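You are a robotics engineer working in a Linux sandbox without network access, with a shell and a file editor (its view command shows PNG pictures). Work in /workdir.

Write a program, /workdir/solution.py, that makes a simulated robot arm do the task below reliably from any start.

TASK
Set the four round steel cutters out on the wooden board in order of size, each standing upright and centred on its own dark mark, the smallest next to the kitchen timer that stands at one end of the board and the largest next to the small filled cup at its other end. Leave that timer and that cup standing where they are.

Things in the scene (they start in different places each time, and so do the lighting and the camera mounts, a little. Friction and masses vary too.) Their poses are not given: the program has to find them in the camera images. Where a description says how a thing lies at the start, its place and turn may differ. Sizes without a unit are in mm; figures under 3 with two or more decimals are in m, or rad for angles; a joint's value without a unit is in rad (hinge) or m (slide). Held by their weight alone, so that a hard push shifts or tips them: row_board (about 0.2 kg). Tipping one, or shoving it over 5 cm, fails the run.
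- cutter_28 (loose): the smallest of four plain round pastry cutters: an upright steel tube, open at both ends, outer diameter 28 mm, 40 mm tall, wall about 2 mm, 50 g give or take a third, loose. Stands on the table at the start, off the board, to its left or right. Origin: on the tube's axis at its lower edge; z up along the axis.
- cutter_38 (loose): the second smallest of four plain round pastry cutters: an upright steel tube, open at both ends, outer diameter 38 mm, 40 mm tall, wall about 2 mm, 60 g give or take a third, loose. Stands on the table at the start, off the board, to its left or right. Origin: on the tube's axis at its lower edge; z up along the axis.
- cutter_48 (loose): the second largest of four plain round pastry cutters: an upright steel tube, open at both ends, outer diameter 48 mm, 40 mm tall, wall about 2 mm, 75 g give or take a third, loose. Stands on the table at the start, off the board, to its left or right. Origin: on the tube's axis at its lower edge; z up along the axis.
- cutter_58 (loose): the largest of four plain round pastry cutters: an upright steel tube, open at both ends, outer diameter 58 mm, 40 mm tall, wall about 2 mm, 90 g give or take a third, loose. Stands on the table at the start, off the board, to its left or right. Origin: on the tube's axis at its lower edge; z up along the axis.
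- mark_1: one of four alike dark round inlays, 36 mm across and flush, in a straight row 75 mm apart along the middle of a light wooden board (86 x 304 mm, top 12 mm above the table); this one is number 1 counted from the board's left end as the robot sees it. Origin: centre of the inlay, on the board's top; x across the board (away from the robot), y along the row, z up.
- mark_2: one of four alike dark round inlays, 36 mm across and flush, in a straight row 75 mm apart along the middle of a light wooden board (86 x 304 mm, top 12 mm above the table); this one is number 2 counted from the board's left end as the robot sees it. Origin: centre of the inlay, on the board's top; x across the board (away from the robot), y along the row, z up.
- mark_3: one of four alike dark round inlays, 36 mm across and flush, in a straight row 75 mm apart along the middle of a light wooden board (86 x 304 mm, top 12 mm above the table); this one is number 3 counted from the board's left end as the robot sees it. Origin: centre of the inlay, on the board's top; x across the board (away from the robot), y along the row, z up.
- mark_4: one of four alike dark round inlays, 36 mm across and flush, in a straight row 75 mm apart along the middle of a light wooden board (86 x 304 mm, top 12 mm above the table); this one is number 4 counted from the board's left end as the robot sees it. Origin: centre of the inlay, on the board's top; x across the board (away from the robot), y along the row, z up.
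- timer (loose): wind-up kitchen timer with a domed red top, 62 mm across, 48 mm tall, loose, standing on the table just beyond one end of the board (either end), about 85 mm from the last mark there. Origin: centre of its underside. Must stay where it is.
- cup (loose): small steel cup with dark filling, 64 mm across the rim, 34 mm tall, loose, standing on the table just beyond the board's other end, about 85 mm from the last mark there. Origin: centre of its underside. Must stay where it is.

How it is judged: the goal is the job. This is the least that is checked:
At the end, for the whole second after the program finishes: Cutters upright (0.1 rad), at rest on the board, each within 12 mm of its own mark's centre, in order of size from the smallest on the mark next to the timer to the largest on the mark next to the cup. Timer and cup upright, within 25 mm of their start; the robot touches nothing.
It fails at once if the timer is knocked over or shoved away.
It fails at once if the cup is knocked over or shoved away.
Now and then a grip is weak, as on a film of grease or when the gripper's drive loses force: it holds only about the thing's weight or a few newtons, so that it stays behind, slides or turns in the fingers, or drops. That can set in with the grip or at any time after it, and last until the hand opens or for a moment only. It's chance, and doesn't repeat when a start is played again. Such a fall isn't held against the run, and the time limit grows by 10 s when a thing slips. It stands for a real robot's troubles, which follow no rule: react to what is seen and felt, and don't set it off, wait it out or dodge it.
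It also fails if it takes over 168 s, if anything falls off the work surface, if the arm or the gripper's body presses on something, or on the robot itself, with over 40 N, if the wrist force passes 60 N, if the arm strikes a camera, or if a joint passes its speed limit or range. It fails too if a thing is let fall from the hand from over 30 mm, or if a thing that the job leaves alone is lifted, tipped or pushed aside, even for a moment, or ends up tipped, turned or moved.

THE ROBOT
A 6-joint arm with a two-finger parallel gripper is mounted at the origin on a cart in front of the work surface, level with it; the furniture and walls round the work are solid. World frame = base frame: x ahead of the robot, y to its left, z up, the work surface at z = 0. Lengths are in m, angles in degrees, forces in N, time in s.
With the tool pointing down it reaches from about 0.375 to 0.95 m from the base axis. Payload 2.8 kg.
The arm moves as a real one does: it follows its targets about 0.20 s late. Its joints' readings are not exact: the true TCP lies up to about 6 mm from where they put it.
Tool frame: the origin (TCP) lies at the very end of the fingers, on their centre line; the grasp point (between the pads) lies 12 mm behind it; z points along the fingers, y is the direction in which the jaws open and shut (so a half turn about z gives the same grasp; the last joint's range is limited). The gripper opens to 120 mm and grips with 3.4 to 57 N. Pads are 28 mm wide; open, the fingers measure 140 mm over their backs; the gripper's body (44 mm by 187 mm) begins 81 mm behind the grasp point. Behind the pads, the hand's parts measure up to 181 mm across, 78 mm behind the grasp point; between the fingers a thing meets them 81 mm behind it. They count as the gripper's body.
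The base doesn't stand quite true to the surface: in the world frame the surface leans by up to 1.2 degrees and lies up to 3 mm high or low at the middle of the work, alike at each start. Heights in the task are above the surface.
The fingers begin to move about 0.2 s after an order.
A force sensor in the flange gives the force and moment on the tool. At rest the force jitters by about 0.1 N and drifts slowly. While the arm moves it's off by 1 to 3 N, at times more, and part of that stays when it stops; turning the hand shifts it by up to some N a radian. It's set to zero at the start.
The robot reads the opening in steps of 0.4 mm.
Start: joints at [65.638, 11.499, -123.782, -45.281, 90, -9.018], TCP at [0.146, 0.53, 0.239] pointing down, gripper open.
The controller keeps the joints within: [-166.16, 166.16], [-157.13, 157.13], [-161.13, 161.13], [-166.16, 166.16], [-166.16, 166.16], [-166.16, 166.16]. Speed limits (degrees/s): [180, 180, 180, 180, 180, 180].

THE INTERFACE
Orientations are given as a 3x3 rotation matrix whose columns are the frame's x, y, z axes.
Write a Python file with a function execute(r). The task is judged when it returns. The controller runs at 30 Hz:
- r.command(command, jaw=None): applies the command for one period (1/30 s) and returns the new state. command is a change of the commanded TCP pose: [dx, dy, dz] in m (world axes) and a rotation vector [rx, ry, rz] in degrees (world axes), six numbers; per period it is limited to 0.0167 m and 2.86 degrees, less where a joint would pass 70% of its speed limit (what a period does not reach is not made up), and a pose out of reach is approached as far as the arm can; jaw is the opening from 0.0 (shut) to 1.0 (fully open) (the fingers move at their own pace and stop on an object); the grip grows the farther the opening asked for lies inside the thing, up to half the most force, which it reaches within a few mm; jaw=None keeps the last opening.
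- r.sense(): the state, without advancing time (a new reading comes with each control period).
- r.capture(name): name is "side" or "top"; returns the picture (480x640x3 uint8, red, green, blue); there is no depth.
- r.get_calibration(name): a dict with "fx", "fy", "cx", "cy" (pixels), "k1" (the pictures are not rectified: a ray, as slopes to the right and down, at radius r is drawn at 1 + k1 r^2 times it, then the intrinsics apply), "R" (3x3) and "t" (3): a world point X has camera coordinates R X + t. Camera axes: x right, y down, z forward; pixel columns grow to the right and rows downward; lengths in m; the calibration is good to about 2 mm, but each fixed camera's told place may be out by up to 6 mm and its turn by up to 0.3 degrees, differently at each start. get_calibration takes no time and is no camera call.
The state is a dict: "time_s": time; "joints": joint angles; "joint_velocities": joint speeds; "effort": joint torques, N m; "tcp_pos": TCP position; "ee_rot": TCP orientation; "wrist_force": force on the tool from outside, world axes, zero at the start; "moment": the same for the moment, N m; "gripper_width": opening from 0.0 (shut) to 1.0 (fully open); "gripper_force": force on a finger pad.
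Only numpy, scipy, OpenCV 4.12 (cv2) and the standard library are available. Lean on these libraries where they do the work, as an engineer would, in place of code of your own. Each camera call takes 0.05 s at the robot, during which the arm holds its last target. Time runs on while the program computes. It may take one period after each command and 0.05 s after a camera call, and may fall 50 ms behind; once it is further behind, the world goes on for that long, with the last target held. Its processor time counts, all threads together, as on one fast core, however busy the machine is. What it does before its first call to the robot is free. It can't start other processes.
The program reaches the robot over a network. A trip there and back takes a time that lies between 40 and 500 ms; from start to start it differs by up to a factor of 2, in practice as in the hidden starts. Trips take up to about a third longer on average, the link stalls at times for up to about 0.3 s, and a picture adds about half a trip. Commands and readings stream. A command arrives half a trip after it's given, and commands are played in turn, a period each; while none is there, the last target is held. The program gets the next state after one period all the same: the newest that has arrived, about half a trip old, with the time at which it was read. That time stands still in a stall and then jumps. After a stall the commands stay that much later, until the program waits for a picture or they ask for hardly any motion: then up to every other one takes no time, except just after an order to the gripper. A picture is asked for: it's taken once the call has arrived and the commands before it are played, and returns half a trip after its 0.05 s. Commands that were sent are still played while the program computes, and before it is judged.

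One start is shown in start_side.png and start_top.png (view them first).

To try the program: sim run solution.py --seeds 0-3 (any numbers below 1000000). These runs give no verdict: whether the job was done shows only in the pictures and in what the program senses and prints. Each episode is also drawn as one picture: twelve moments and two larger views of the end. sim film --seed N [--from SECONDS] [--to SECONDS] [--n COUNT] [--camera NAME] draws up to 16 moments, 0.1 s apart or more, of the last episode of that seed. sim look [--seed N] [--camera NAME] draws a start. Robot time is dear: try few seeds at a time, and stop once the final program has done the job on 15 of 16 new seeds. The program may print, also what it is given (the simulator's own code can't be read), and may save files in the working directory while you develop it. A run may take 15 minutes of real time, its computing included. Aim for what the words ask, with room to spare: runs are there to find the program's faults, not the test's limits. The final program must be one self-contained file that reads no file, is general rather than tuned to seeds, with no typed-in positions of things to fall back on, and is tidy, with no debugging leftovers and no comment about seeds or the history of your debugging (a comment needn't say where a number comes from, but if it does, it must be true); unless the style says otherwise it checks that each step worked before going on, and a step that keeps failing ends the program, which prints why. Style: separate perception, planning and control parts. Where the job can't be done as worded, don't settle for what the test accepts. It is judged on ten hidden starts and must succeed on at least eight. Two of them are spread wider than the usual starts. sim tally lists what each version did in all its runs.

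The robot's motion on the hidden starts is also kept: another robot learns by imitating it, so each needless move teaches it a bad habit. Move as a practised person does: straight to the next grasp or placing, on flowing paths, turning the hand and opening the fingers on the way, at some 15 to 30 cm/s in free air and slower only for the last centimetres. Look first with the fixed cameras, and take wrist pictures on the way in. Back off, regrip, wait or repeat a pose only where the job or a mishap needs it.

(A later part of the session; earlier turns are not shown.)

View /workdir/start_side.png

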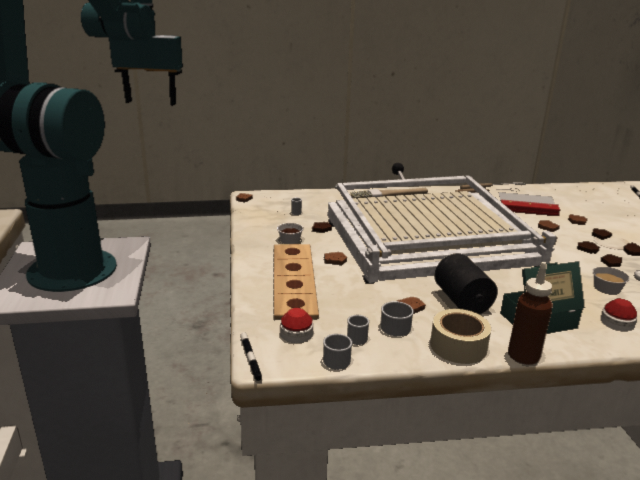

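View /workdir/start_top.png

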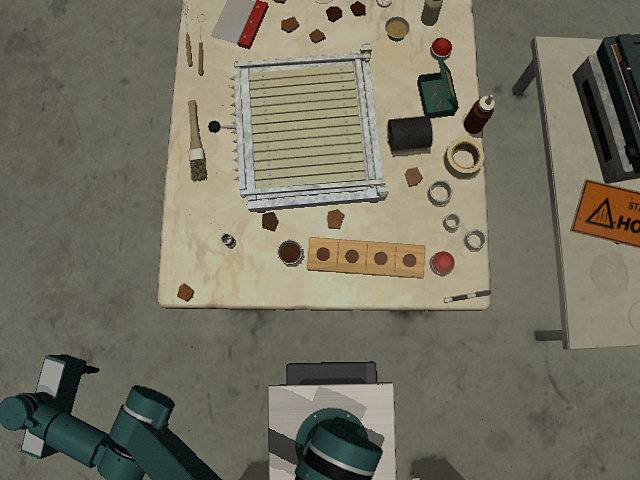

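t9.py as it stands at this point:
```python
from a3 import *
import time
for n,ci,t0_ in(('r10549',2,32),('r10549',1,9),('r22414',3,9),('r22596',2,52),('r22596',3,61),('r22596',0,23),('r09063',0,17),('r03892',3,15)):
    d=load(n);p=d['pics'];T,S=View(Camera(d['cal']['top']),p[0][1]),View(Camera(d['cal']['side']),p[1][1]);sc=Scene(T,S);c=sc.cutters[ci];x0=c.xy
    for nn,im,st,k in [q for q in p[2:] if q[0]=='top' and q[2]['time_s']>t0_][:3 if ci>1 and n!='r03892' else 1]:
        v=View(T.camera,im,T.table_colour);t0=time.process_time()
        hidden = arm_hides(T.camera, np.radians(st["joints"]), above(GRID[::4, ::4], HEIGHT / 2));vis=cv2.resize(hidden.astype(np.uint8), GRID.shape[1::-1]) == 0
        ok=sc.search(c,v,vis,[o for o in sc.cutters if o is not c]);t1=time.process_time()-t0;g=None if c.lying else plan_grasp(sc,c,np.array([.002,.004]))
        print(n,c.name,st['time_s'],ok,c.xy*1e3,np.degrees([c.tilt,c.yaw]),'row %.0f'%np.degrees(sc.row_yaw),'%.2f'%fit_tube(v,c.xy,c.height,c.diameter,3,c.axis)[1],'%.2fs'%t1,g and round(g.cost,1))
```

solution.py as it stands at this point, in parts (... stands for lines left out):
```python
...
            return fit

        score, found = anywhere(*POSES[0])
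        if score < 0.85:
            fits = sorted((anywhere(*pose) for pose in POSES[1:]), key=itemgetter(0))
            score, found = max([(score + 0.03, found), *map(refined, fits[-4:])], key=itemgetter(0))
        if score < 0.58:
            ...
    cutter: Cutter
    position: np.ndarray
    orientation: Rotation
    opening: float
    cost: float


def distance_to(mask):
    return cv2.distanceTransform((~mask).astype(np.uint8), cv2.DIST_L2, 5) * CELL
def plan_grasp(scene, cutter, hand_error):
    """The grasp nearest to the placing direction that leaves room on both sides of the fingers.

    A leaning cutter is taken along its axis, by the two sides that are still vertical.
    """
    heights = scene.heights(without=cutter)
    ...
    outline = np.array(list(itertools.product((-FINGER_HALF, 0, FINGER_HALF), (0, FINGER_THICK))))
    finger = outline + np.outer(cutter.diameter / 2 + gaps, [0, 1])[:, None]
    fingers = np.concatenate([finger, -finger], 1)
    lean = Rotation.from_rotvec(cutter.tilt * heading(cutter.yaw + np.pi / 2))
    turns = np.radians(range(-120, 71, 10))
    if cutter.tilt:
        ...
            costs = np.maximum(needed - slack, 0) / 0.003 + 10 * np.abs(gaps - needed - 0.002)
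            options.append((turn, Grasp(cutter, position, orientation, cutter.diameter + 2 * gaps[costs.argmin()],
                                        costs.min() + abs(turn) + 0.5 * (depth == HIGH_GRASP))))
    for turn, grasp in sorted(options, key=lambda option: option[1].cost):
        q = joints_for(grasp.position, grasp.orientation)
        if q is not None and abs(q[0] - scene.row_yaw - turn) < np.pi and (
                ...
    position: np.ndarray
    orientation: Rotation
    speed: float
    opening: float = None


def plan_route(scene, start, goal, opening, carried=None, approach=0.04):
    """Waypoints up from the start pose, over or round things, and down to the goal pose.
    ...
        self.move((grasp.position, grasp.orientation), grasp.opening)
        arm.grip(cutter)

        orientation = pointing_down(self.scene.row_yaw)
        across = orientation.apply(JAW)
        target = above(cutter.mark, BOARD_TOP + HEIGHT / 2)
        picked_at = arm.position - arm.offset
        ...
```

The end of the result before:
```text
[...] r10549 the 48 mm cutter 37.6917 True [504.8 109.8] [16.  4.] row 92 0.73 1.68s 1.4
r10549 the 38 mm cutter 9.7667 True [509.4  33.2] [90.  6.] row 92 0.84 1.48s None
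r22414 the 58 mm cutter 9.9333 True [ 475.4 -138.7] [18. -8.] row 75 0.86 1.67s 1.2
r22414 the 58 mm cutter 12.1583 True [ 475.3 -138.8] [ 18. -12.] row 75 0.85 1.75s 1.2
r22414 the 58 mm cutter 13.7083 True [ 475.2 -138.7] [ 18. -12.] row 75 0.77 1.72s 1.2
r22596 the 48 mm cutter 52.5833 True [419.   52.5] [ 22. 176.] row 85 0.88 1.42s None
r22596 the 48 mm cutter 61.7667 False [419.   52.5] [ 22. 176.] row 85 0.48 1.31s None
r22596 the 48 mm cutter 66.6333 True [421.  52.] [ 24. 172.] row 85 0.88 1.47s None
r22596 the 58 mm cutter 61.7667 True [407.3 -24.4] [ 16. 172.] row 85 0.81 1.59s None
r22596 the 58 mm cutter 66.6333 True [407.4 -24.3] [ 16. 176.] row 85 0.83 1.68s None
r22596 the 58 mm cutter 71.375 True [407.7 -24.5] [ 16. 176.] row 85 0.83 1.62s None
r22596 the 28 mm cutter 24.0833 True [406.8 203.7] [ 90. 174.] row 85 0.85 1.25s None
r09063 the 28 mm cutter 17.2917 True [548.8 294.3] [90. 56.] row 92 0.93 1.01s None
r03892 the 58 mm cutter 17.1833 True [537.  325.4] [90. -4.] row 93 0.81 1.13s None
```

```bash
cd /workdir; cat > e9.py <<'E'
exec(open('ed.py').read())
def between(a,b,new):
    global s
    i=s.index(a);j=s.index(b,i);s=s[:i]+new+s[j:]
rep("    opening: float\n    cost: float\n","    opening: float\n    placing: Rotation   # the hand's orientation over the mark\n    cost: float\n")
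rep("    A leaning cutter is taken along its axis, by the two sides that are still vertical.","    A leaning cutter is taken by its two vertical sides, with the hand tilted along as far as it can be.")
between("    lean = Rotation.from_rotvec(cutter.tilt","    for turn, grasp in sorted","""    lean = cutter.tilt * heading(cutter.yaw + np.pi / 2)
    turns, shares = np.radians(range(-120, 71, 10)), [1]
    if cutter.tilt:
        turns, shares = turns[np.abs(np.sin(scene.row_yaw + turns - cutter.yaw)) < 0.3], [1, 0.5, 0]
    options = []
    for depth in GRASP_HEIGHT, HIGH_GRASP:
        position = cutter.centre + (depth - HEIGHT / 2) * cutter.axis
        room = distance_to(heights > cutter.height + position[2] - cutter.centre[2] - 0.006)
        for turn, share in itertools.product(turns, shares):
            level = pointing_down(scene.row_yaw + turn)
            orientation = Rotation.from_rotvec(share * lean) * level
            placing = Rotation.from_euler("z", -turn) * Rotation.from_rotvec((share - 1) * lean) * level
            axes = orientation.as_matrix()[:2, :2]
            slack = np.minimum(gaps, room[cell(position[:2] + fingers @ axes.T)].min(1))
            needed = 0.005 + 3 * norm(hand_error * axes[:, 1])
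            costs = np.maximum(needed - slack, 0) / 0.003 + 10 * np.abs(gaps - needed - 0.002)
            cost = costs.min() + abs(turn) + 0.5 * (depth == HIGH_GRASP) + 1 - share
            opening = cutter.diameter + 2 * gaps[costs.argmin()]
            options.append((turn, Grasp(cutter, position, orientation, opening, placing, cost)))
""")
rep("        orientation = pointing_down(self.scene.row_yaw)\n        across","        orientation = grasp.placing\n        across")
rep("        if score < 0.85:\n            fits","        if score < 0.8:\n            fits")
open('solution.py','w').write(s)
E
python3 e9.py; OMP_NUM_THREADS=1 python3 t9.py | cut -c1-130;  cat solution.py rec_tail.py drop_tail.py > drop.py; sim run drop.py --seeds 201,203,204 | grep -v see_fingers
```

```text
r10549 the 48 mm cutter 33.775 True [504.9 109.8] [16.  4.] row 92 0.74 1.85s 1.4
r10549 the 48 mm cutter 35.95 True [504.8 109.8] [16.  4.] row 92 0.73 1.82s 1.4
r10549 the 48 mm cutter 37.6917 True [504.8 109.8] [16.  4.] row 92 0.73 1.71s 1.4
r10549 the 38 mm cutter 9.7667 True [509.4  33.2] [90.  6.] row 92 0.84 1.36s None
r22414 the 58 mm cutter 9.9333 True [ 475.4 -138.7] [18. -8.] row 75 0.86 1.80s 1.2
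r22414 the 58 mm cutter 12.1583 True [ 475.3 -138.8] [ 18. -12.] row 75 0.85 1.80s 1.2
r22414 the 58 mm cutter 13.7083 True [ 475.2 -138.7] [ 18. -12.] row 75 0.77 1.71s 1.2
r22596 the 48 mm cutter 52.5833 True [419.   52.5] [ 22. 176.] row 85 0.88 1.48s 1.9
r22596 the 48 mm cutter 61.7667 False [419.   52.5] [ 22. 176.] row 85 0.48 1.42s 1.9
r22596 the 48 mm cutter 66.6333 True [421.  52.] [ 24. 172.] row 85 0.88 1.59s 1.7
r22596 the 58 mm cutter 61.7667 True [407.3 -24.4] [ 16. 172.] row 85 0.81 1.70s 2.1
r22596 the 58 mm cutter 66.6333 True [407.4 -24.3] [ 16. 176.] row 85 0.83 1.68s 2.1
r22596 the 58 mm cutter 71.375 True [407.7 -24.5] [ 16. 176.] row 85 0.83 1.47s 2.1
r22596 the 28 mm cutter 24.0833 True [406.8 203.7] [ 90. 174.] row 85 0.85 1.25s None
r09063 the 28 mm cutter 17.2917 True [548.8 294.3] [90. 56.] row 92 0.93 1.07s None
r03892 the 58 mm cutter 17.1833 True [537.  325.4] [90. -4.] row 93 0.81 1.29s None
seed 201: ran (88.73 s, 4.1 s of it while the program computed)
  peaks (forces smoothed over 0.04 s; joint_speed as a share of its limit): {'wrist_N': 30.45, 'joint_speed': 0.33}
  printed:
    dropped the 38 mm cutter at [481.63514133  31.6370096 ] mark [440.65749495  29.48254318]
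    8.4 s: test drop
    found the 38 mm cutter [510.28500909  32.03869452] 0.0 [90.  4.] t 10.05
       lower None t 15.2 False doubt 5.0 n 47 dz 1.8 F -0.8
       lower ('the 38 mm cutter', array([510.,  32.]), array([441.,  29.])) t 22.6 True doubt 8.0 n 86 dz -0.5 F 7.7
    found the 38 mm cutter [543.83685972 105.28731147] 0.0 [0. 4.] t 25.975
       see_held [-0.4  1.4]
       lower ('the 38 mm cutter', array([544., 105.]), array([441.,  29.])) t 31.1 True doubt 0.0 n 36 dz 0.7 F 4.1
    dropped the 58 mm cutter at [484.33190241 178.51217209] mark [436.39490162 179.40406146]
    38.9 s: test drop
    found the 58 mm cutter [505.88103595 181.01080524] 0.0 [12.  8.] t 41.2083
       see_held [-0.3  3.8]
       lower ('the 58 mm cutter', array([506., 181.]), array([436., 179.])) t 49.9 True doubt 5.0 n 60 dz 0.7 F 5.5
    dropped the 48 mm cutter at [474.95785916 107.53568735] mark [438.38721163 104.79564946]
    58.0 s: test drop
    found the 48 mm cutter [500.87268136 109.44918303] 0.0 [18.  4.] t 60.125
       see_held [-0.7  6.5]
       lower ('the 48 mm cutter', array([501., 109.]), array([438., 105.])) t 69.3 True doubt 5.0 n 62 dz 0.8 F 14.7
    dropped the 28 mm cutter at [457.43040221 -43.30692324] mark [442.78078897 -45.1927435 ]
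    77.1 s: test drop
    found the 28 mm cutter [459.75032008 -44.07662054] 0.012 [0. 0.] t 79.2167
       see_held [-0.   2.8]
       lower ('the 28 mm cutter', array([460., -44.]), array([443., -45.])) t 84.6 True doubt 0.0 n 46 dz 0.5 F 4.6
    Done: the cutters are seen 1.7, 0.8, 5.3, 4.0 mm from their marks.
    r10549
seed 203: ran (84.88 s, 4.97 s of it while the program computed)
  peaks (forces smoothed over 0.04 s; joint_speed as a share of its limit): {'wrist_N': 22.09, 'joint_speed': 0.65}
  printed:
    dropped the 58 mm cutter at [ 468.12165834 -133.753201  ] mark [ 419.26355091 -121.03720115]
    8.6 s: test drop
    found the 58 mm cutter [ 480.75519939 -141.50123808] 0.0 [16. -4.] t 9.975
       see_held [0.6 2.3]
       lower ('the 58 mm cutter', array([ 481., -142.]), array([ 419., -121.])) t 18.4 True doubt 5.0 n 52 dz 2.0 F 9.0
    dropped the 28 mm cutter at [517.69121116  81.59542305] mark [479.07648768  95.08318885]
    24.5 s: test drop
    found the 28 mm cutter [543.27074522  74.70713194] 0.0 [ 90. 166.] t 26.5167
       lower None t 31.7 False doubt 5.0 n 47 dz 0.6 F 0.5
       lower ('the 28 mm cutter', array([543.,  75.]), array([479.,  95.])) t 37.2 True doubt 8.0 n 56 dz 3.6 F 9.8
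    found the 28 mm cutter [482.16593637 302.77355823] 0.0 [  0. 166.] t 40.3917
       see_held [-0.1  0.1]
       lower ('the 28 mm cutter', array([482., 303.]), array([479.,  95.])) t 46.0 True doubt 0.0 n 33 dz 1.0 F 4.3
    dropped the 38 mm cutter at [510.75138865   6.51805756] mark [459.71822704  22.67473775]
    53.3 s: test drop
    found the 38 mm cutter [514.57529947   2.38098256] 0.0 [ 26. -16.] t 55.0583
       see_held [1.5 5.5]
       lower ('the 38 mm cutter', array([515.,   2.]), array([460.,  23.])) t 63.7 True doubt 5.0 n 54 dz 1.1 F 9.2
    dropped the 48 mm cutter at [490.2691744  -64.99421998] mark [439.11777226 -49.86332583]
    70.4 s: test drop
    found the 48 mm cutter [496.71138812 -67.65590037] 0.0 [ 20. -12.] t 72.4
       see_held [0.7 6.8]
       lower ('the 48 mm cutter', array([497., -68.]), array([439., -50.])) t 80.7 True doubt 5.0 n 56 dz 0.7 F 8.0
    Done: the cutters are seen 1.3, 3.4, 3.5, 2.6 mm from their marks.
    r22414
seed 204: ran (84.26 s, 3.73 s of it while the program computed)
  peaks (forces smoothed over 0.04 s; joint_speed as a share of its limit): {'wrist_N': 18.77, 'joint_speed': 0.46}
  printed:
    dropped the 38 mm cutter at [461.9714663  126.56506491] mark [483.38362593 120.47100745]
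    7.7 s: test drop
    found the 38 mm cutter [471.47893047 122.23946809] 0.012 [0. 0.] t 9.55
       see_held [-0.   1.5]
       lower ('the 38 mm cutter', array([471., 122.]), array([483., 120.])) t 14.9 True doubt 0.0 n 48 dz 0.3 F 9.3
    dropped the 28 mm cutter at [454.15434379 198.67124985] mark [490.46536824 194.98238021]
    23.0 s: test drop
    found the 28 mm cutter [407.07240757 203.88190097] 0.0 [ 90. 174.] t 24.8083
       lower None t 29.9 False doubt 5.0 n 47 dz 0.1 F 0.3
       lower ('the 28 mm cutter', array([407., 204.]), array([490., 195.])) t 35.4 True doubt 8.0 n 57 dz 3.8 F 6.3
    found the 28 mm cutter [420.29846293 277.39265084] 0.0 [  0. 174.] t 39.525
       see_held [ 0.1 -0.9]
       lower ('the 28 mm cutter', array([420., 277.]), array([490., 195.])) t 44.6 True doubt 0.0 n 42 dz 0.7 F 4.7
    dropped the 48 mm cutter at [428.6440546   50.10828028] mark [476.34759579  46.06566138]
    52.2 s: test drop
    found the 48 mm cutter [419.32446367  52.0449194 ] 0.0 [ 22. 172.] t 54.0
    58.8 s: the 48 mm cutter slipped out
    found the 48 mm cutter [414.62756794  55.44275063] 0.0 [ 20. 176.] t 60.4167
       see_held [0.3 0.9]
       lower ('the 48 mm cutter', array([415.,  55.]), array([476.,  46.])) t 68.8 True doubt 5.0 n 54 dz 0.9 F 7.6
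    73.8 s: the 58 mm cutter slipped out
    found the 58 mm cutter [ 565.02257876 -384.24956396] 0.0 [0. 0.] t 74.2333
       see_held [-0.   1.3]
       lower ('the 58 mm cutter', array([ 565., -384.]), array([469., -29.])) t 80.3 True doubt 0.0 n 32 dz 1.5 F 3.6
    Done: the cutters are seen 1.9, 2.7, 3.0, 0.9 mm from their marks.
    r22596
seed 201 drawn, picture: /workdir/pics/film_61_201.png
seed 203 drawn, picture: /workdir/pics/film_61_203.png
seed 204 drawn, picture: /workdir/pics/film_61_204.png
3 run
```

View /workdir/pics/film_61_201.png

```bash
cd /workdir; sim tally; cat solution.py; awk 'length>120' solution.py | wc -l; python3 -m pyflakes solution.py
```

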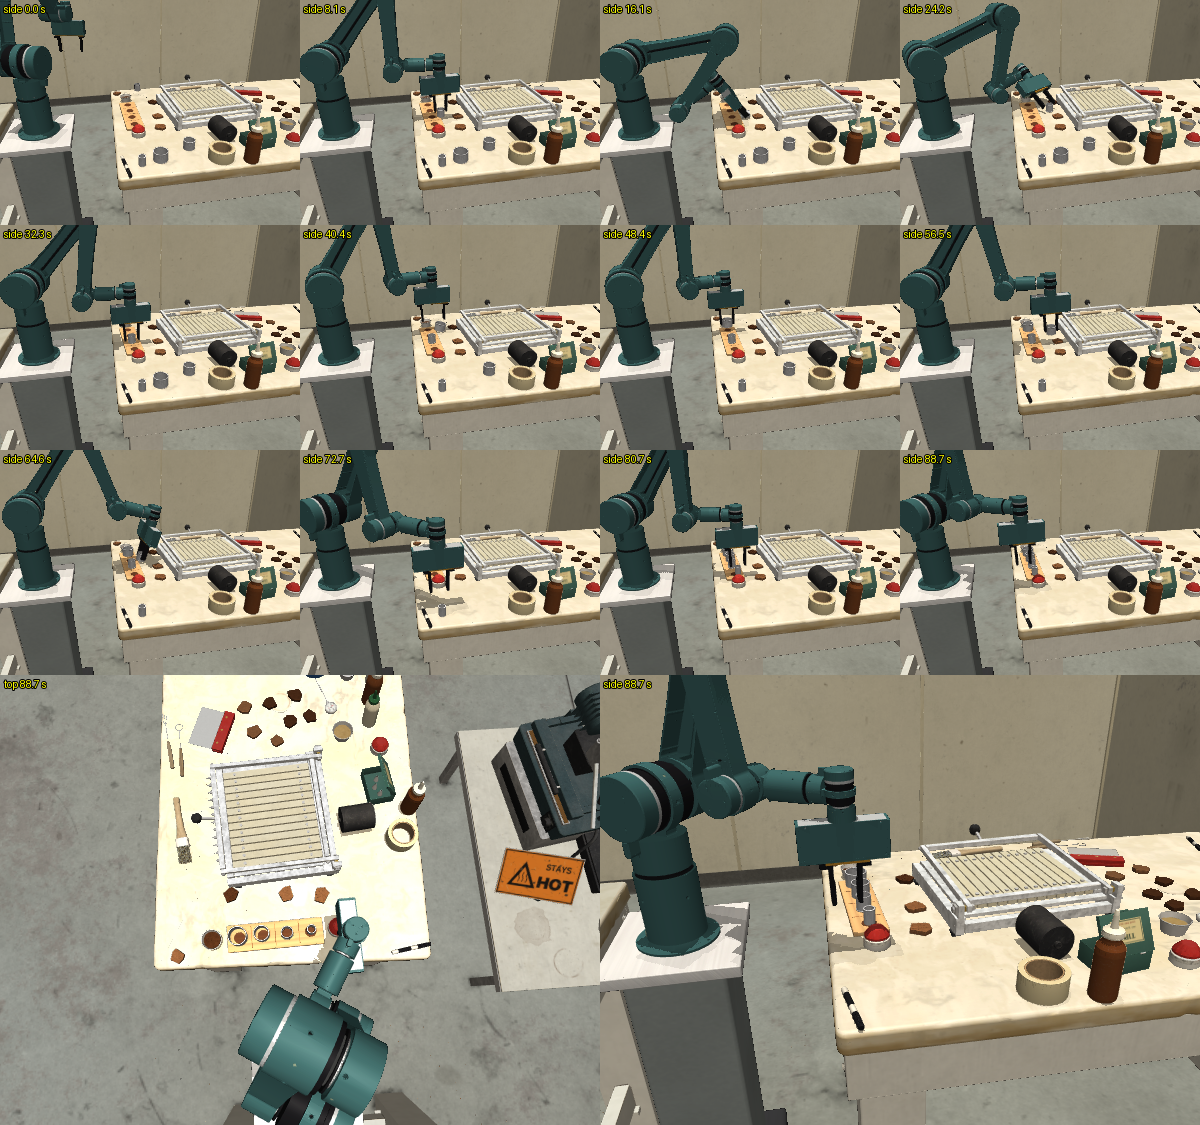

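```text
version 1, grab.py: 38 runs, on seeds 0-13,100-123; peak wrist force 0 N, highest fall 0 mm, largest shift of a thing to be left alone 0 mm
version 2, exp.py: 1 runs, on seeds 8; peak wrist force 32 N, highest fall 0 mm, largest shift of a thing to be left alone 0 mm
version 3, dev.py: 4 runs, on seeds 0,2,10-11; peak wrist force 36 N, highest fall 0 mm, largest shift of a thing to be left alone 0 mm
version 4, dev.py: 2 runs, on seeds 9,13; peak wrist force 10 N, highest fall 0 mm, largest shift of a thing to be left alone 0 mm
version 5, lay.py: 2 runs, on seeds 4-5; peak wrist force 18 N, highest fall 0 mm, largest shift of a thing to be left alone 0 mm
version 6, dev.py: 8 runs, on seeds 200-207; peak wrist force 31 N, highest fall 0 mm, largest shift of a thing to be left alone 0 mm
version 7, drop.py: 3 runs, on seeds 201,203-204; peak wrist force 21 N, highest fall 7 mm, largest shift of a thing to be left alone 0 mm
version 8, drop.py: 3 runs, on seeds 201,203-204; peak wrist force 30 N, highest fall 7 mm, largest shift of a thing to be left alone 0 mm
The program as it stands hasn't run.
"""Set four pastry cutters on the board's marks, in order of size from the timer to the cup.

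Perception aligns the two fixed cameras on the scene and finds things by matching rendered models.
Planning picks grasps, routes and viewing poses on a height map. Control streams smooth paths and
watches the grip and the wrist force. Positions are in the aligned cameras' frame; the arm's offset
from that frame is measured on the fingers above each mark. Units: m, rad, s, N.
"""
import itertools
from dataclasses import dataclass, replace
from operator import itemgetter

import cv2
import numpy as np
from scipy import ndimage, optimize
from scipy.spatial import ConvexHull
from scipy.spatial.transform import Rotation, Slerp

# Things
DIAMETERS = (0.028, 0.038, 0.048, 0.058)
HEIGHT, WALL = 0.040, 0.002
BOARD_HALF, BOARD_TOP = np.array([0.152, 0.043]), 0.012
MARK_PITCH, MARK_RADIUS = 0.075, 0.018
END_GAP, END_RADIUS, TIMER_TOP, CUP_TOP = 0.085, 0.034, 0.048, 0.034
LOW_CLUTTER, TALL_CLUTTER = 0.014, 0.090
SURFACE_LEVEL, SURFACE_SLOPE = 0.0070, np.array([-0.009, -0.008])
UP = np.array([0.0, 0.0, 1.0])
LYING = np.pi / 2

# Robot
RATE = 30
START_JOINTS = np.radians([65.638, 11.499, -123.782, -45.281, 90, -9.018])
JOINT_LIMITS = np.radians([160, 150, 155, 160, 160, 160])
SHOULDER, UPPER_ARM, FOREARM, WRIST, WRIST_SIDE, TOOL = 0.3299, 0.4193, 0.369, 0.2, 0.0862, 0.2401
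MAX_OPENING, FINGER_HALF, FINGER_THICK, FINGER_LENGTH = 0.120, 0.014, 0.010, 0.090
PALM = np.array([0.022, 0.094, 0.090])   # half sizes, and distance behind the fingertips
JAW = np.array([0.0, 1.0, 0.0])
MIN_REACH, MAX_REACH = 0.39, 0.86

# Job
GRASP_HEIGHT = 0.014    # fingertips above the cutter's lower edge
HIGH_GRASP = 0.021      # the same, where low things lie beside the cutter
HOVER = 0.023           # cutter above the board when the side camera checks it
SWING_HEIGHT = 0.12     # fingertips above the table while the hand changes its tilt
CENTRED = 0.007         # a cutter farther than this from its mark is set again
MAX_TRIES = 5


class Mishap(Exception):
    """A step went wrong in a way that another look and another try can mend."""


class GiveUp(Exception):
    """The job can't be continued."""


@dataclass(eq=False)
class Cutter:
    diameter: float
    xy: np.ndarray
    mark: np.ndarray
    floor: float = 0.0          # height of what it rests on
    tilt: float = 0.0           # 0 while upright, a right angle while it lies on its side
    yaw: float = 0.0            # where it tilts to
    seen: bool = True           # whether a camera has shown it since it was last handled
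    tries: int = 0

    @property
    def name(self):
        return f"the {self.diameter * 1000:.0f} mm cutter"

    @property
    def axis(self):
        return np.sin(self.tilt) * heading(self.yaw) + np.cos(self.tilt) * UP

    @property
    def height(self):
        """Height of its centre above the table."""
        return self.floor + (HEIGHT * np.cos(self.tilt) + self.diameter * np.sin(self.tilt)) / 2

    @property
    def centre(self):
        return above(self.xy, self.height)

    @property
    def lying(self):
        return self.tilt == LYING

    @property
    def placed(self):
        return not self.tilt and norm(self.xy - self.mark) < CENTRED


def norm(v):
    return np.linalg.norm(v, axis=-1)


def above(xy, height):
    """The point(s) at a height above the work surface."""
    xy = np.asarray(xy, float)[..., :2]
    return np.concatenate([xy, (SURFACE_LEVEL + xy @ SURFACE_SLOPE + height)[..., None]], -1)


def heading(yaw):
    return np.array([np.cos(yaw), np.sin(yaw), 0.0])


def pointing_down(yaw):
    return Rotation.from_euler("xz", [np.pi, yaw])


# ---------------------------------------------------------------------------------- perception

CELL = 0.002
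GRID = np.stack(np.meshgrid(np.arange(0.30, 0.90, CELL), np.arange(-0.52, 0.52, CELL), indexing="ij"), -1)


def cell(xy):
    """Index into the plan-view grid."""
    ij = np.round((np.asarray(xy)[..., :2] - GRID[0, 0]) / CELL).astype(int)
    return np.clip(ij[..., 0], 0, GRID.shape[0] - 1), np.clip(ij[..., 1], 0, GRID.shape[1] - 1)


class Camera:
    def __init__(self, calibration, correction=np.zeros(6)):
        self.calibration = calibration
        self.focal = np.array([calibration["fx"], calibration["fy"]])
        self.middle = np.array([calibration["cx"], calibration["cy"]])
        self.k1 = calibration["k1"]
        told = np.asarray(calibration["R"])
        self.place = correction[:3] - told.T @ np.asarray(calibration["t"])
        self.turn = Rotation.from_rotvec(correction[3:]).as_matrix() @ told

    def project(self, points):
        q = (points - self.place) @ self.turn.T
        slope = q[..., :2] / q[..., 2:]
        return slope * (1 + self.k1 * (slope ** 2).sum(-1, keepdims=True)) * self.focal + self.middle

    def locate(self, pixel, height):
        """Where a pixel's ray passes a height above the surface."""
        slope = drawn = (pixel - self.middle) / self.focal
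        for _ in range(8):
            slope = drawn / (1 + self.k1 * slope @ slope)
        ray = np.append(slope, 1) @ self.turn
        rise = above(self.place, height)[2] - self.place[2]
        return self.place[:2] + ray[:2] * rise / (ray[2] - ray[:2] @ SURFACE_SLOPE)

    def displacement(self, point, pixels, direction):
        """How far a point has moved along a direction, and up, if its image moved by some pixels."""
        here = self.project(point)
        slopes = [(self.project(point + 1e-3 * d) - here) / 1e-3 for d in (direction, UP)]
        return np.linalg.solve(np.transpose(slopes), pixels)

    def plan_view(self, image, height):
        return cv2.remap(image, self.project(above(GRID, height)).astype(np.float32), None, cv2.INTER_LINEAR)


class View:
    """A picture, with its colours taken relative to the table's."""

    def __init__(self, camera, image, table_colour=None):
        self.camera = camera
        colour = np.log(image.astype(np.float32) + 20)
        if table_colour is None:
            middle = GRID[40:170:4, 80:-80:4].reshape(1, -1, 2)
            pixels = camera.project(above(middle, 0)).astype(np.float32)
            table_colour = np.median(cv2.remap(colour, pixels, None, cv2.INTER_NEAREST)[0], 0)
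        self.table_colour = table_colour
        red, green, blue = cv2.split(colour - table_colour)
        self.light = 0.6 * red + 0.4 * green
        self.redness = red - green
        self.warmth = red - blue
        self.grey_detail = detail(self.light * np.clip((0.3 - self.redness) / 0.15, 0, 1))
        self.steel_detail = detail(np.clip(-self.warmth, -0.1, 0.2))
        self.tint = None

    def blackness(self, black):
        return np.clip((self.light / black - 0.6) / 0.3, 0, 1)

    def learn_steel(self, tint, black=None):
        """Tell steel from shadows by its cooler colour, and from black things by its brightness."""
        self.tint = tint
        cool = np.clip(1.5 * self.warmth / min(tint, -0.08) - 0.25, 0, 1)
        self.steel_detail = detail(cool * (1 - self.blackness(black or np.percentile(self.light[::4, ::4], 1))))


def detail(image):
    return cv2.GaussianBlur(image, (0, 0), 0.6) - cv2.GaussianBlur(image, (0, 0), 2.5)


class Sketch:
    """A small supersampled canvas round some points, for drawing what a camera should see."""
    SCALE, BORDER, CROP = 4, 7, 4

    def __init__(self, camera, points):
        self.camera = camera
        pixels = camera.project(np.reshape(points, (-1, 3)))
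        self.corner = np.floor(pixels.min(0)).astype(int) - self.BORDER
        self.size = np.ceil(pixels.max(0)).astype(int) + self.BORDER + 1 - self.corner

    def hull(self, points):
        fine = (self.camera.project(np.reshape(points, (-1, 3))) - self.corner + 0.5) * self.SCALE - 0.5
        outline = cv2.convexHull(np.round(fine * 16).astype(np.int32))
        return cv2.fillConvexPoly(np.zeros(self.size[::-1] * self.SCALE, np.float32), outline, 1, shift=4)

    def match(self, drawing, image_detail, reach):
        """Correlation of a drawing with a picture, for shifts of up to `reach` pixels."""
        template = detail(cv2.resize(drawing, tuple(self.size), interpolation=cv2.INTER_AREA))
        template = template[self.CROP:-self.CROP, self.CROP:-self.CROP]
        size = self.size - 2 * self.CROP + 2 * np.asarray(reach)
        patch = cv2.getRectSubPix(image_detail, tuple(size), tuple(self.corner + (self.size - 1) / 2))
        return cv2.matchTemplate(patch, template, cv2.TM_CCOEFF_NORMED)


def peak(scores):
    """Sub-pixel place of the best score, as (columns, rows) from the middle, and that score."""
    i, j = np.add(np.unravel_index(scores[1:-1, 1:-1].argmax(), np.subtract(scores.shape, 2)), 1)
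    vertex = [np.clip((a - c) / 2 / min(a - 2 * b + c, -1e-6), -1, 1)
              for a, b, c in (scores[i, j - 1:j + 2], scores[i - 1:i + 2, j])]
    return np.add((j, i), vertex) - np.array(scores.shape[::-1]) // 2, float(scores[i, j])


def circle(centre, axis, radius):
    u = np.cross(axis, [0.3, 0.5, 0.7])
    u /= norm(u)
    angles = np.linspace(0, 2 * np.pi, 32, endpoint=False)[:, None]
    return centre + radius * (np.cos(angles) * u + np.sin(angles) * np.cross(axis, u))


def match_tube(view, centre, axis, diameter, reach, finger=None):
    """Scores for a cutter: dark walls, light where the steel faces up, cool in colour.

    Colour only counts where it helps until the steel's tint is known. A finger may hide a part.
    """
    axis = axis * np.copysign(1, axis @ (view.camera.place - centre))
    near, near_hole, far, far_hole = (circle(centre + end * axis, axis, diameter / 2 - inset)
                                      for end in (HEIGHT / 2, -HEIGHT / 2) for inset in (0, WALL))
    sketch = Sketch(view.camera, [near, far])
    mouth = sketch.hull(near_hole)
    steel = sketch.hull([near, far]) - mouth * sketch.hull(far_hole)
    if abs(axis[2]) > 0.5:
        lit = 0.9 * (sketch.hull(near) - mouth)
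    else:
        wall = np.vstack([near, far])
        lit = sum(0.3 * sketch.hull(wall[wall[:, 2] > centre[2] + k * diameter]) for k in (0.25, 0.4))
    hidden = 0 if finger is None else sketch.hull(finger)
    scores = sketch.match((lit - steel) * (1 - hidden) - 2 * hidden, view.grey_detail, reach)
    with_colour = 0.35 * scores + 0.65 * sketch.match(steel * (1 - hidden), view.steel_detail, reach)
    return np.maximum(scores, with_colour) if view.tint is None else with_colour


def fit_tube(view, xy, height, diameter, reach, axis=UP):
    """Best place near xy for a tube whose centre is at a given height, and how well it matches."""
    for pixels in (reach, 2):
        centre = above(xy, height)
        shift, score = peak(match_tube(view, centre, axis, diameter, pixels))
        xy = view.camera.locate(view.camera.project(centre) + shift, height)
    return xy, score


def tube_scores(view, diameter, height, wanted, axis=UP, tile=60):
    """Plan-view map of how well a tube matches, over the wanted cells."""
    scores = np.zeros(wanted.shape, np.float32)
    for i, j in itertools.product(*(range(0, n, tile) for n in wanted.shape)):
        part = np.s_[i:i + tile, j:j + tile]
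        if wanted[part].any():
            centre = above(GRID[part].mean((0, 1)), height)
            shifts = view.camera.project(above(GRID[part], height)) - view.camera.project(centre)
            reach = np.abs(shifts).max((0, 1)).astype(int) + 2
            scores[part] = cv2.remap(match_tube(view, centre, axis, diameter, reach),
                                     (shifts + reach).astype(np.float32), None, cv2.INTER_LINEAR)
    return scores * wanted


def shows_steel(view, diameter, height):
    """Plan-view mask of the places with enough grey round them to hold a cutter."""
    grey = (view.light < -0.15) & (view.redness < 0.1) & (view.warmth < 0.2)
    disc = cv2.getStructuringElement(cv2.MORPH_ELLIPSE, (round(diameter / CELL / 2) * 2 + 3,) * 2).astype(np.float32)
    return cv2.filter2D(view.camera.plan_view(grey.astype(np.float32), height), -1, disc / disc.sum()) > 0.1


def best_cell(scores):
    return GRID[np.unravel_index(scores.argmax(), scores.shape)]


def mark_scores(view):
    """Plan-view map of how well a dark disc matches on the board's top."""
    n = 13
    disc = np.clip(np.hypot(*np.mgrid[-n:n + 1, -n:n + 1]) - MARK_RADIUS / CELL + 0.5, 0, 1)
    plan = np.pad(view.camera.plan_view(view.light, BOARD_TOP), n, mode="edge")
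    return cv2.matchTemplate(plan, disc.astype(np.float32), cv2.TM_CCOEFF_NORMED)


def fit_mark(scores, xy, reach):
    i, j = cell(xy)
    shift, score = peak(cv2.getRectSubPix(scores, (2 * reach + 1,) * 2, (float(j), float(i))))
    return GRID[i, j] + shift[::-1] * CELL, score


def find_marks(top):
    """The four marks, starting at the timer's end."""
    scores = mark_scores(top)
    spots = GRID[(scores == ndimage.maximum_filter(scores, 11)) & (scores > 0.6)]
    rows = [[fit_mark(scores, xy, 2) for xy in np.linspace(a, b, 4)]
            for a, b in itertools.combinations(spots, 2) if abs(norm(a - b) - 3 * MARK_PITCH) < 0.008]
    weakest = [min(score for _, score in row) for row in rows]
    if max(weakest, default=0) < 0.6:
        raise GiveUp("the row of four marks isn't seen")
    marks = np.array([xy for xy, _ in rows[np.argmax(weakest)]])
    red_light = top.camera.plan_view(top.light + 1.4 * top.redness, CUP_TOP)
    first, last = (np.median(red_light[norm(GRID - end) < 0.018]) for end in row_ends(marks))
    if abs(first - last) < 0.15:
        raise GiveUp("the timer can't be told from the cup")
    return marks if first > last else marks[::-1]


def row_ends(marks):
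    step = END_GAP * (marks[3] - marks[0]) / norm(marks[3] - marks[0])
    return marks[0] - step, marks[3] + step


def align_cameras(cameras, sightings):
    """Correct both cameras, within their stated errors, so that they agree on some points.
< truncated lines 332-783 >
...re the hand can't stand it up")


def timed(position, orientation, route, smoothing):
    """One (position, orientation, opening) per control period, with the corners rounded."""
    positions = np.array([position] + [w.position for w in route])
    turns = Rotation.concatenate([orientation] + [w.orientation for w in route])
    durations = np.maximum(norm(np.diff(positions, axis=0)) / [w.speed for w in route],
                           (turns[1:] * turns[:-1].inv()).magnitude() / np.radians(60))
    times = np.r_[0, np.cumsum(durations + 1e-4)]
    window = np.hanning(int(smoothing * RATE) | 1)
    half = len(window) // 2
    ticks = np.clip(np.arange(2 - half, np.ceil(times[-1] * RATE) + half) / RATE, 0, times[-1])
    samples = np.c_[np.transpose([np.interp(ticks, times, p) for p in positions.T]), ticks]
    samples = ndimage.convolve1d(samples, window / window.sum(), axis=0, mode="nearest")
    orientations = Slerp(times, turns)(np.clip(samples[:, 3], 0, times[-1]))
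    openings = [route[k].opening for k in np.searchsorted(times[1:-1], ticks)]
    return zip(samples[:, :3], orientations, openings)


# ------------------------------------------------------------------------------------- control

class Arm:
    SQUEEZE = 0.010     # how far inside a cutter the jaws are sent
    TOUCH, BUMP = 3.5, 15.0
    FIRM = 20.0         # pad force of a sound grip
    STIFFNESS = 5000.0  # N/m against the board
    CREEP = 0.007
    PICTURE_AGE = 0.06
    BIAS_OUT, BIAS_UP = 0.0035, 0.004   # the hand is this much farther out and higher than the joints say

    def __init__(self, robot):
        self.robot = robot
        self.state = robot.sense()
        points, self.orientation = arm_frames(START_JOINTS)
        self.position = points[-1] + self.bias(points[-1])
        self.velocity = np.zeros(3)
        self.offset = np.zeros(3)   # cameras' frame minus the arm's own
        self.opening = MAX_OPENING
        self.grip_faltered = False

    @property
    def pose(self):
        return self.position, self.orientation

    @property
    def sensed(self):
        return self.seen_from_cameras(self.state["tcp_pos"])

    @property
    def width(self):
        return self.state["gripper_width"] * MAX_OPENING

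    def bias(self, position):
        return self.BIAS_OUT * heading(np.arctan2(position[1], position[0])) + self.BIAS_UP * UP

    def seen_from_cameras(self, position):
        return position + self.bias(position) + self.offset

    def correct(self, shift):
        self.offset = self.offset + shift
        self.position = self.position + shift

    def capture(self, name):
        """A picture, and where the hand was as it was taken."""
        image = self.robot.capture(name)
        self.state = self.robot.sense()
        joints = self.state["joints"] - self.PICTURE_AGE * self.state["joint_velocities"]
        return image, self.seen_from_cameras(arm_frames(np.radians(joints))[0][-1])

    def step(self, position, orientation, opening=None):
        turn = (orientation * self.orientation.inv()).as_rotvec(degrees=True)
        self.velocity = position - self.position
        self.opening = self.opening if opening is None else min(opening, MAX_OPENING)
        shift = self.velocity - self.bias(position) + self.bias(self.position)
        self.state = self.robot.command(np.r_[shift, turn], self.opening / MAX_OPENING)
        self.position, self.orientation = position, orientation

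    def wait_for(self, condition, seconds):
        for _ in range(round(seconds * RATE)):
            if condition():
                return True
            self.step(*self.pose)
        return condition()

    def follow(self, route, holding=None, until=None, smoothing=0.5):
        """Run a route, stopping on a bump, on losing the cutter held, or when `until` is met."""
        force = self.state["wrist_force"]
        trail = [self.pose]
        for sample in timed(*self.pose, route, smoothing):
            self.step(*sample)
            trail.append(self.pose)
            if until and until():
                return
            if norm(self.state["wrist_force"] - force) > self.BUMP:
                self.back_off(trail)
                raise Mishap("the hand bumped into something")
            self.check_hold(holding)

    def check_hold(self, cutter):
        if cutter and self.weak():
            self.grip_faltered = True
        if cutter and self.lost(cutter):
            for velocity in np.linspace(self.velocity, 0, 7)[1:]:
                self.step(self.position + velocity, self.orientation)
            raise Mishap(f"{cutter.name} slipped out")

    def back_off(self, trail):
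        """Retrace a trail to 2 cm before the place where the hand is now."""
        away = norm(np.array([position for position, _ in trail]) - self.sensed)
        before = np.flatnonzero(away[:away.argmin() + 1] > 0.02)
        for pose in trail[before[-1] if len(before) else 0:-1][::-1]:
            self.step(*pose)

    def weak(self):
        return self.state["gripper_force"] < self.FIRM

    def holds(self, cutter):
        return self.state["gripper_force"] > 1 and abs(self.width - cutter.diameter) < 0.003

    def lost(self, cutter):
        return self.width < cutter.diameter - 0.006

    def grip(self, cutter):
        self.opening, self.grip_faltered = cutter.diameter - self.SQUEEZE, False
        self.wait_for(lambda: self.lost(cutter) or self.holds(cutter), 1.5)
        if abs(self.width - cutter.diameter) > 0.004:
            self.release(self.width + 0.02)
            raise Mishap(f"the fingers missed {cutter.name}")

    def release(self, opening):
        width, self.opening = self.width, min(opening, MAX_OPENING)
        if not self.wait_for(lambda: self.width > min(width + 0.004, self.opening - 0.001), 2.5):
            raise GiveUp("the gripper doesn't open")

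    def lower(self, goal, floor, holding=None, doubt=0.0):
        """Go down until something is touched, then ease off; tells whether anything was.

        The touch is expected at `goal`, or up to `doubt` higher. The hand stays above `floor`.
        """
        rest = self.state["wrist_force"][2]

        def touching():
            return self.state["wrist_force"][2] - rest > self.TOUCH

        aim = np.append(goal[:2], min(goal[2] + doubt, self.position[2]))
        line_up = np.append(goal[:2], min(aim[2] + 0.003, self.position[2]))
        self.follow([Waypoint(line_up, self.orientation, 0.07), Waypoint(aim, self.orientation, 0.015)],
                    holding, touching, smoothing=0.3)
        if not doubt:
            self.wait_for(lambda: touching() or self.sensed[2] < aim[2] + 0.0008, 1.0)
        while not touching() and self.position[2] > floor:
            self.step(self.position - self.CREEP / RATE * UP, self.orientation)
            self.check_hold(holding)
            if holding and self.weak() and self.sensed[2] < goal[2] - 0.001:
                return True     # a weak grip passes no push: the cutter is down and slides up the pads
        touched = self.wait_for(touching, 0.4)
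        relief = self.sensed[2] - self.position[2] - self.TOUCH / self.STIFFNESS
        if touched and relief > 0.001:
            for _ in range(3):
                self.step(self.position + relief / 3 * UP, self.orientation)
        return touched


# ----------------------------------------------------------------------------------------- job

class Job:
    def __init__(self, robot):
        self.arm = Arm(robot)
        images = {name: self.arm.capture(name)[0] for name in ("top", "side")}
        self.scene = Scene(*(View(Camera(robot.get_calibration(name)), image) for name, image in images.items()))
        self.hand_error = np.array([0.004, 0.004])  # how well the hand's x and y are known

    def look(self, name):
        first = self.scene.first_top if name == "top" else self.scene.first_side
        image, hand = self.arm.capture(name)
        return View(first.camera, image, first.table_colour), hand

    def run(self):
        cutters = self.scene.cutters
        while not all(c.placed and c.seen for c in cutters):
            todo = [c for c in cutters if not c.placed]
            lying = [c for c in todo if c.lying]
            if lying:
                self.attempt(lying[0], self.stand_up, lying[0])
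            elif todo:
                grasp = next_grasp(self.scene, todo, self.arm.position, self.hand_error)
                self.attempt(grasp.cutter, self.set_on_mark, grasp)
            else:
                self.survey(cutters)

    def attempt(self, cutter, action, argument):
        cutter.tries += 1
        if cutter.tries > MAX_TRIES:
            raise GiveUp(f"{cutter.name} isn't on its mark after {MAX_TRIES} tries")
        cutter.seen = False
        try:
            action(argument)
        except Mishap as mishap:
            print(f"{self.arm.state['time_s']:.1f} s: {mishap}")
            self.recover(cutter)

    def move(self, goal, opening, approach=0.04):
        self.arm.follow(plan_route(self.scene, self.arm.pose, goal, opening, approach=approach))

    def set_on_mark(self, grasp):
        arm, cutter = self.arm, grasp.cutter
        self.move((grasp.position, grasp.orientation), grasp.opening)
        arm.grip(cutter)

        orientation = grasp.placing
        across = orientation.apply(JAW)
        target = above(cutter.mark, BOARD_TOP + HEIGHT / 2)
        picked_at = arm.position - arm.offset

        def in_hand():
            """The jaws centre the cutter between them; the rest of the hand's error stays in the grip."""
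            held = grasp.orientation.inv().apply(cutter.centre - picked_at - arm.offset)
            return orientation.apply(held * (1 - JAW))

        hover = target - in_hand() + HOVER * UP
        arm.follow(plan_route(self.scene, arm.pose, (hover, orientation), cutter.diameter, cutter, 0.02), cutter)
        side, hand = self.look("side")
        arm.check_hold(cutter)
        shift, black = see_fingers(side, hand, orientation, arm.width)
        if shift is not None:
            arm.correct(shift * across)
            hand = hand + shift * across
            self.hand_error[0] = 0.002
        side.learn_steel(self.scene.first_side.tint, black)
        seen = see_held(side, cutter, hand + in_hand(), hand, orientation)

        goal = target - in_hand()
        floor = above(cutter.mark, BOARD_TOP + 0.002)[2]
        if seen is None:
            doubt = HOVER
        else:
            goal = goal - np.clip(seen[0], -0.003, 0.003) * across
            slid = max(-seen[1], 0)
            doubt = slid + 0.005 if slid > 0.0015 or cutter.tilt or (arm.grip_faltered and not arm.weak()) else 0.0
        touched = arm.lower(goal, floor, cutter, doubt)
        arm.release(cutter.diameter + 0.018)
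        cutter.xy, cutter.floor, cutter.tilt = cutter.mark, BOARD_TOP, 0.0
        if not touched:
            raise Mishap(f"{cutter.name} wasn't felt to touch the board")

    def stand_up(self, cutter):
        arm = self.arm
        opening = cutter.diameter + 0.026
        way_in, tip, across, release, out, spot = plan_stand_up(self.scene, cutter, arm.pose, opening)
        way_in[3].opening = opening
        arm.follow(way_in)
        if arm.lower(tip, tip[2], doubt=0.005):
            arm.follow([Waypoint(arm.position + 0.002 * UP, arm.orientation, 0.02)], smoothing=0.2)
        arm.grip(cutter)
        arm.follow(across, cutter)
        arm.lower(release, release[2] - 0.016, cutter, doubt=0.008)
        arm.release(opening)
        cutter.xy, cutter.floor, cutter.tilt = spot, 0.0, 0.0
        arm.follow(out)
        self.find_again(cutter, spot)

    def recover(self, cutter):
        arm = self.arm
        if arm.holds(cutter):
            self.put_back(cutter)
        where = arm.sensed[:2]
        if arm.orientation.apply(UP)[2] > -0.99:
            xy = arm.position[:2] * max(1, (MIN_REACH + 0.03) / norm(arm.position[:2]))
            level = above(xy, SWING_HEIGHT), pointing_down(self.scene.row_yaw)
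            if not (route := swing(arm.pose, level, SWING_HEIGHT)):
                raise GiveUp("the hand can't be brought upright")
            arm.follow(route)
        self.find_again(cutter, where)

    def put_back(self, cutter):
        """Return a cutter that is still held, perhaps far down in the fingers, to where it stood."""
        arm = self.arm
        if cutter.tilt:
            raise GiveUp(f"the way is blocked while righting {cutter.name}")
        over = above(cutter.xy, cutter.floor + HEIGHT + 0.006), arm.orientation
        arm.follow(plan_route(self.scene, arm.pose, over, cutter.diameter, cutter, 0.02), cutter)
        floor = above(cutter.xy, cutter.floor + 0.004)
        arm.lower(floor, floor[2], cutter, doubt=HEIGHT)
        arm.release(cutter.diameter + 0.018)

    def find_again(self, cutter, where):
        """Find a cutter that is at its old place or near `where`; move aside only if needed."""
        camera, q = self.scene.first_side.camera, joints_for(*self.arm.pose)
        if not cutter.tilt and q is not None and not arm_hides(camera, q, cutter.centre):
            side, _ = self.look("side")
            side.learn_steel(self.scene.first_side.tint)
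            if self.scene.confirm(cutter, side, 8, 0.7):
                return
        self.survey([cutter], [where])

    def survey(self, wanted, places=()):
        """Move aside and check the cutters from above, searching for any that aren't where expected."""
        scene, arm = self.scene, self.arm
        camera = scene.first_top.camera
        places = [*places, *(c.xy for c in wanted)]
        missing = list(wanted)
        for _ in range(3):
            self.move(viewing_pose(camera, arm.position, places, scene.row_yaw), arm.opening, approach=0)
            top, _ = self.look("top")
            hidden = arm_hides(camera, np.radians(arm.state["joints"]), above(GRID[::4, ::4], HEIGHT / 2))
            visible = cv2.resize(hidden.astype(np.uint8), GRID.shape[1::-1]) == 0
            clear = distance_to(~visible) > 0.025
            missing = [c for c in scene.cutters
                       if (c in missing or clear[cell(c.xy)]) and not scene.confirm(c, top, 4, 0.6)]
            for cutter in list(missing):
                if scene.search(cutter, top, visible, [c for c in scene.cutters if c not in missing]):
                    missing.remove(cutter)
            if not missing:
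                return
            places = GRID[::25, ::25][(~clear & scene.table & (scene.clutter < TALL_CLUTTER))[::25, ::25]]
            if not len(places):
                break
        raise GiveUp(f"{missing[0].name} can't be found")


def execute(r):
    try:
        job = Job(r)
        job.run()
    except (GiveUp, Mishap) as reason:
        print(f"Stopped: {reason}.")
    else:
        errors = ", ".join(f"{norm(c.xy - c.mark) * 1000:.1f}" for c in job.scene.cutters)
        print(f"Done: the cutters are seen {errors} mm from their marks.")
3
```

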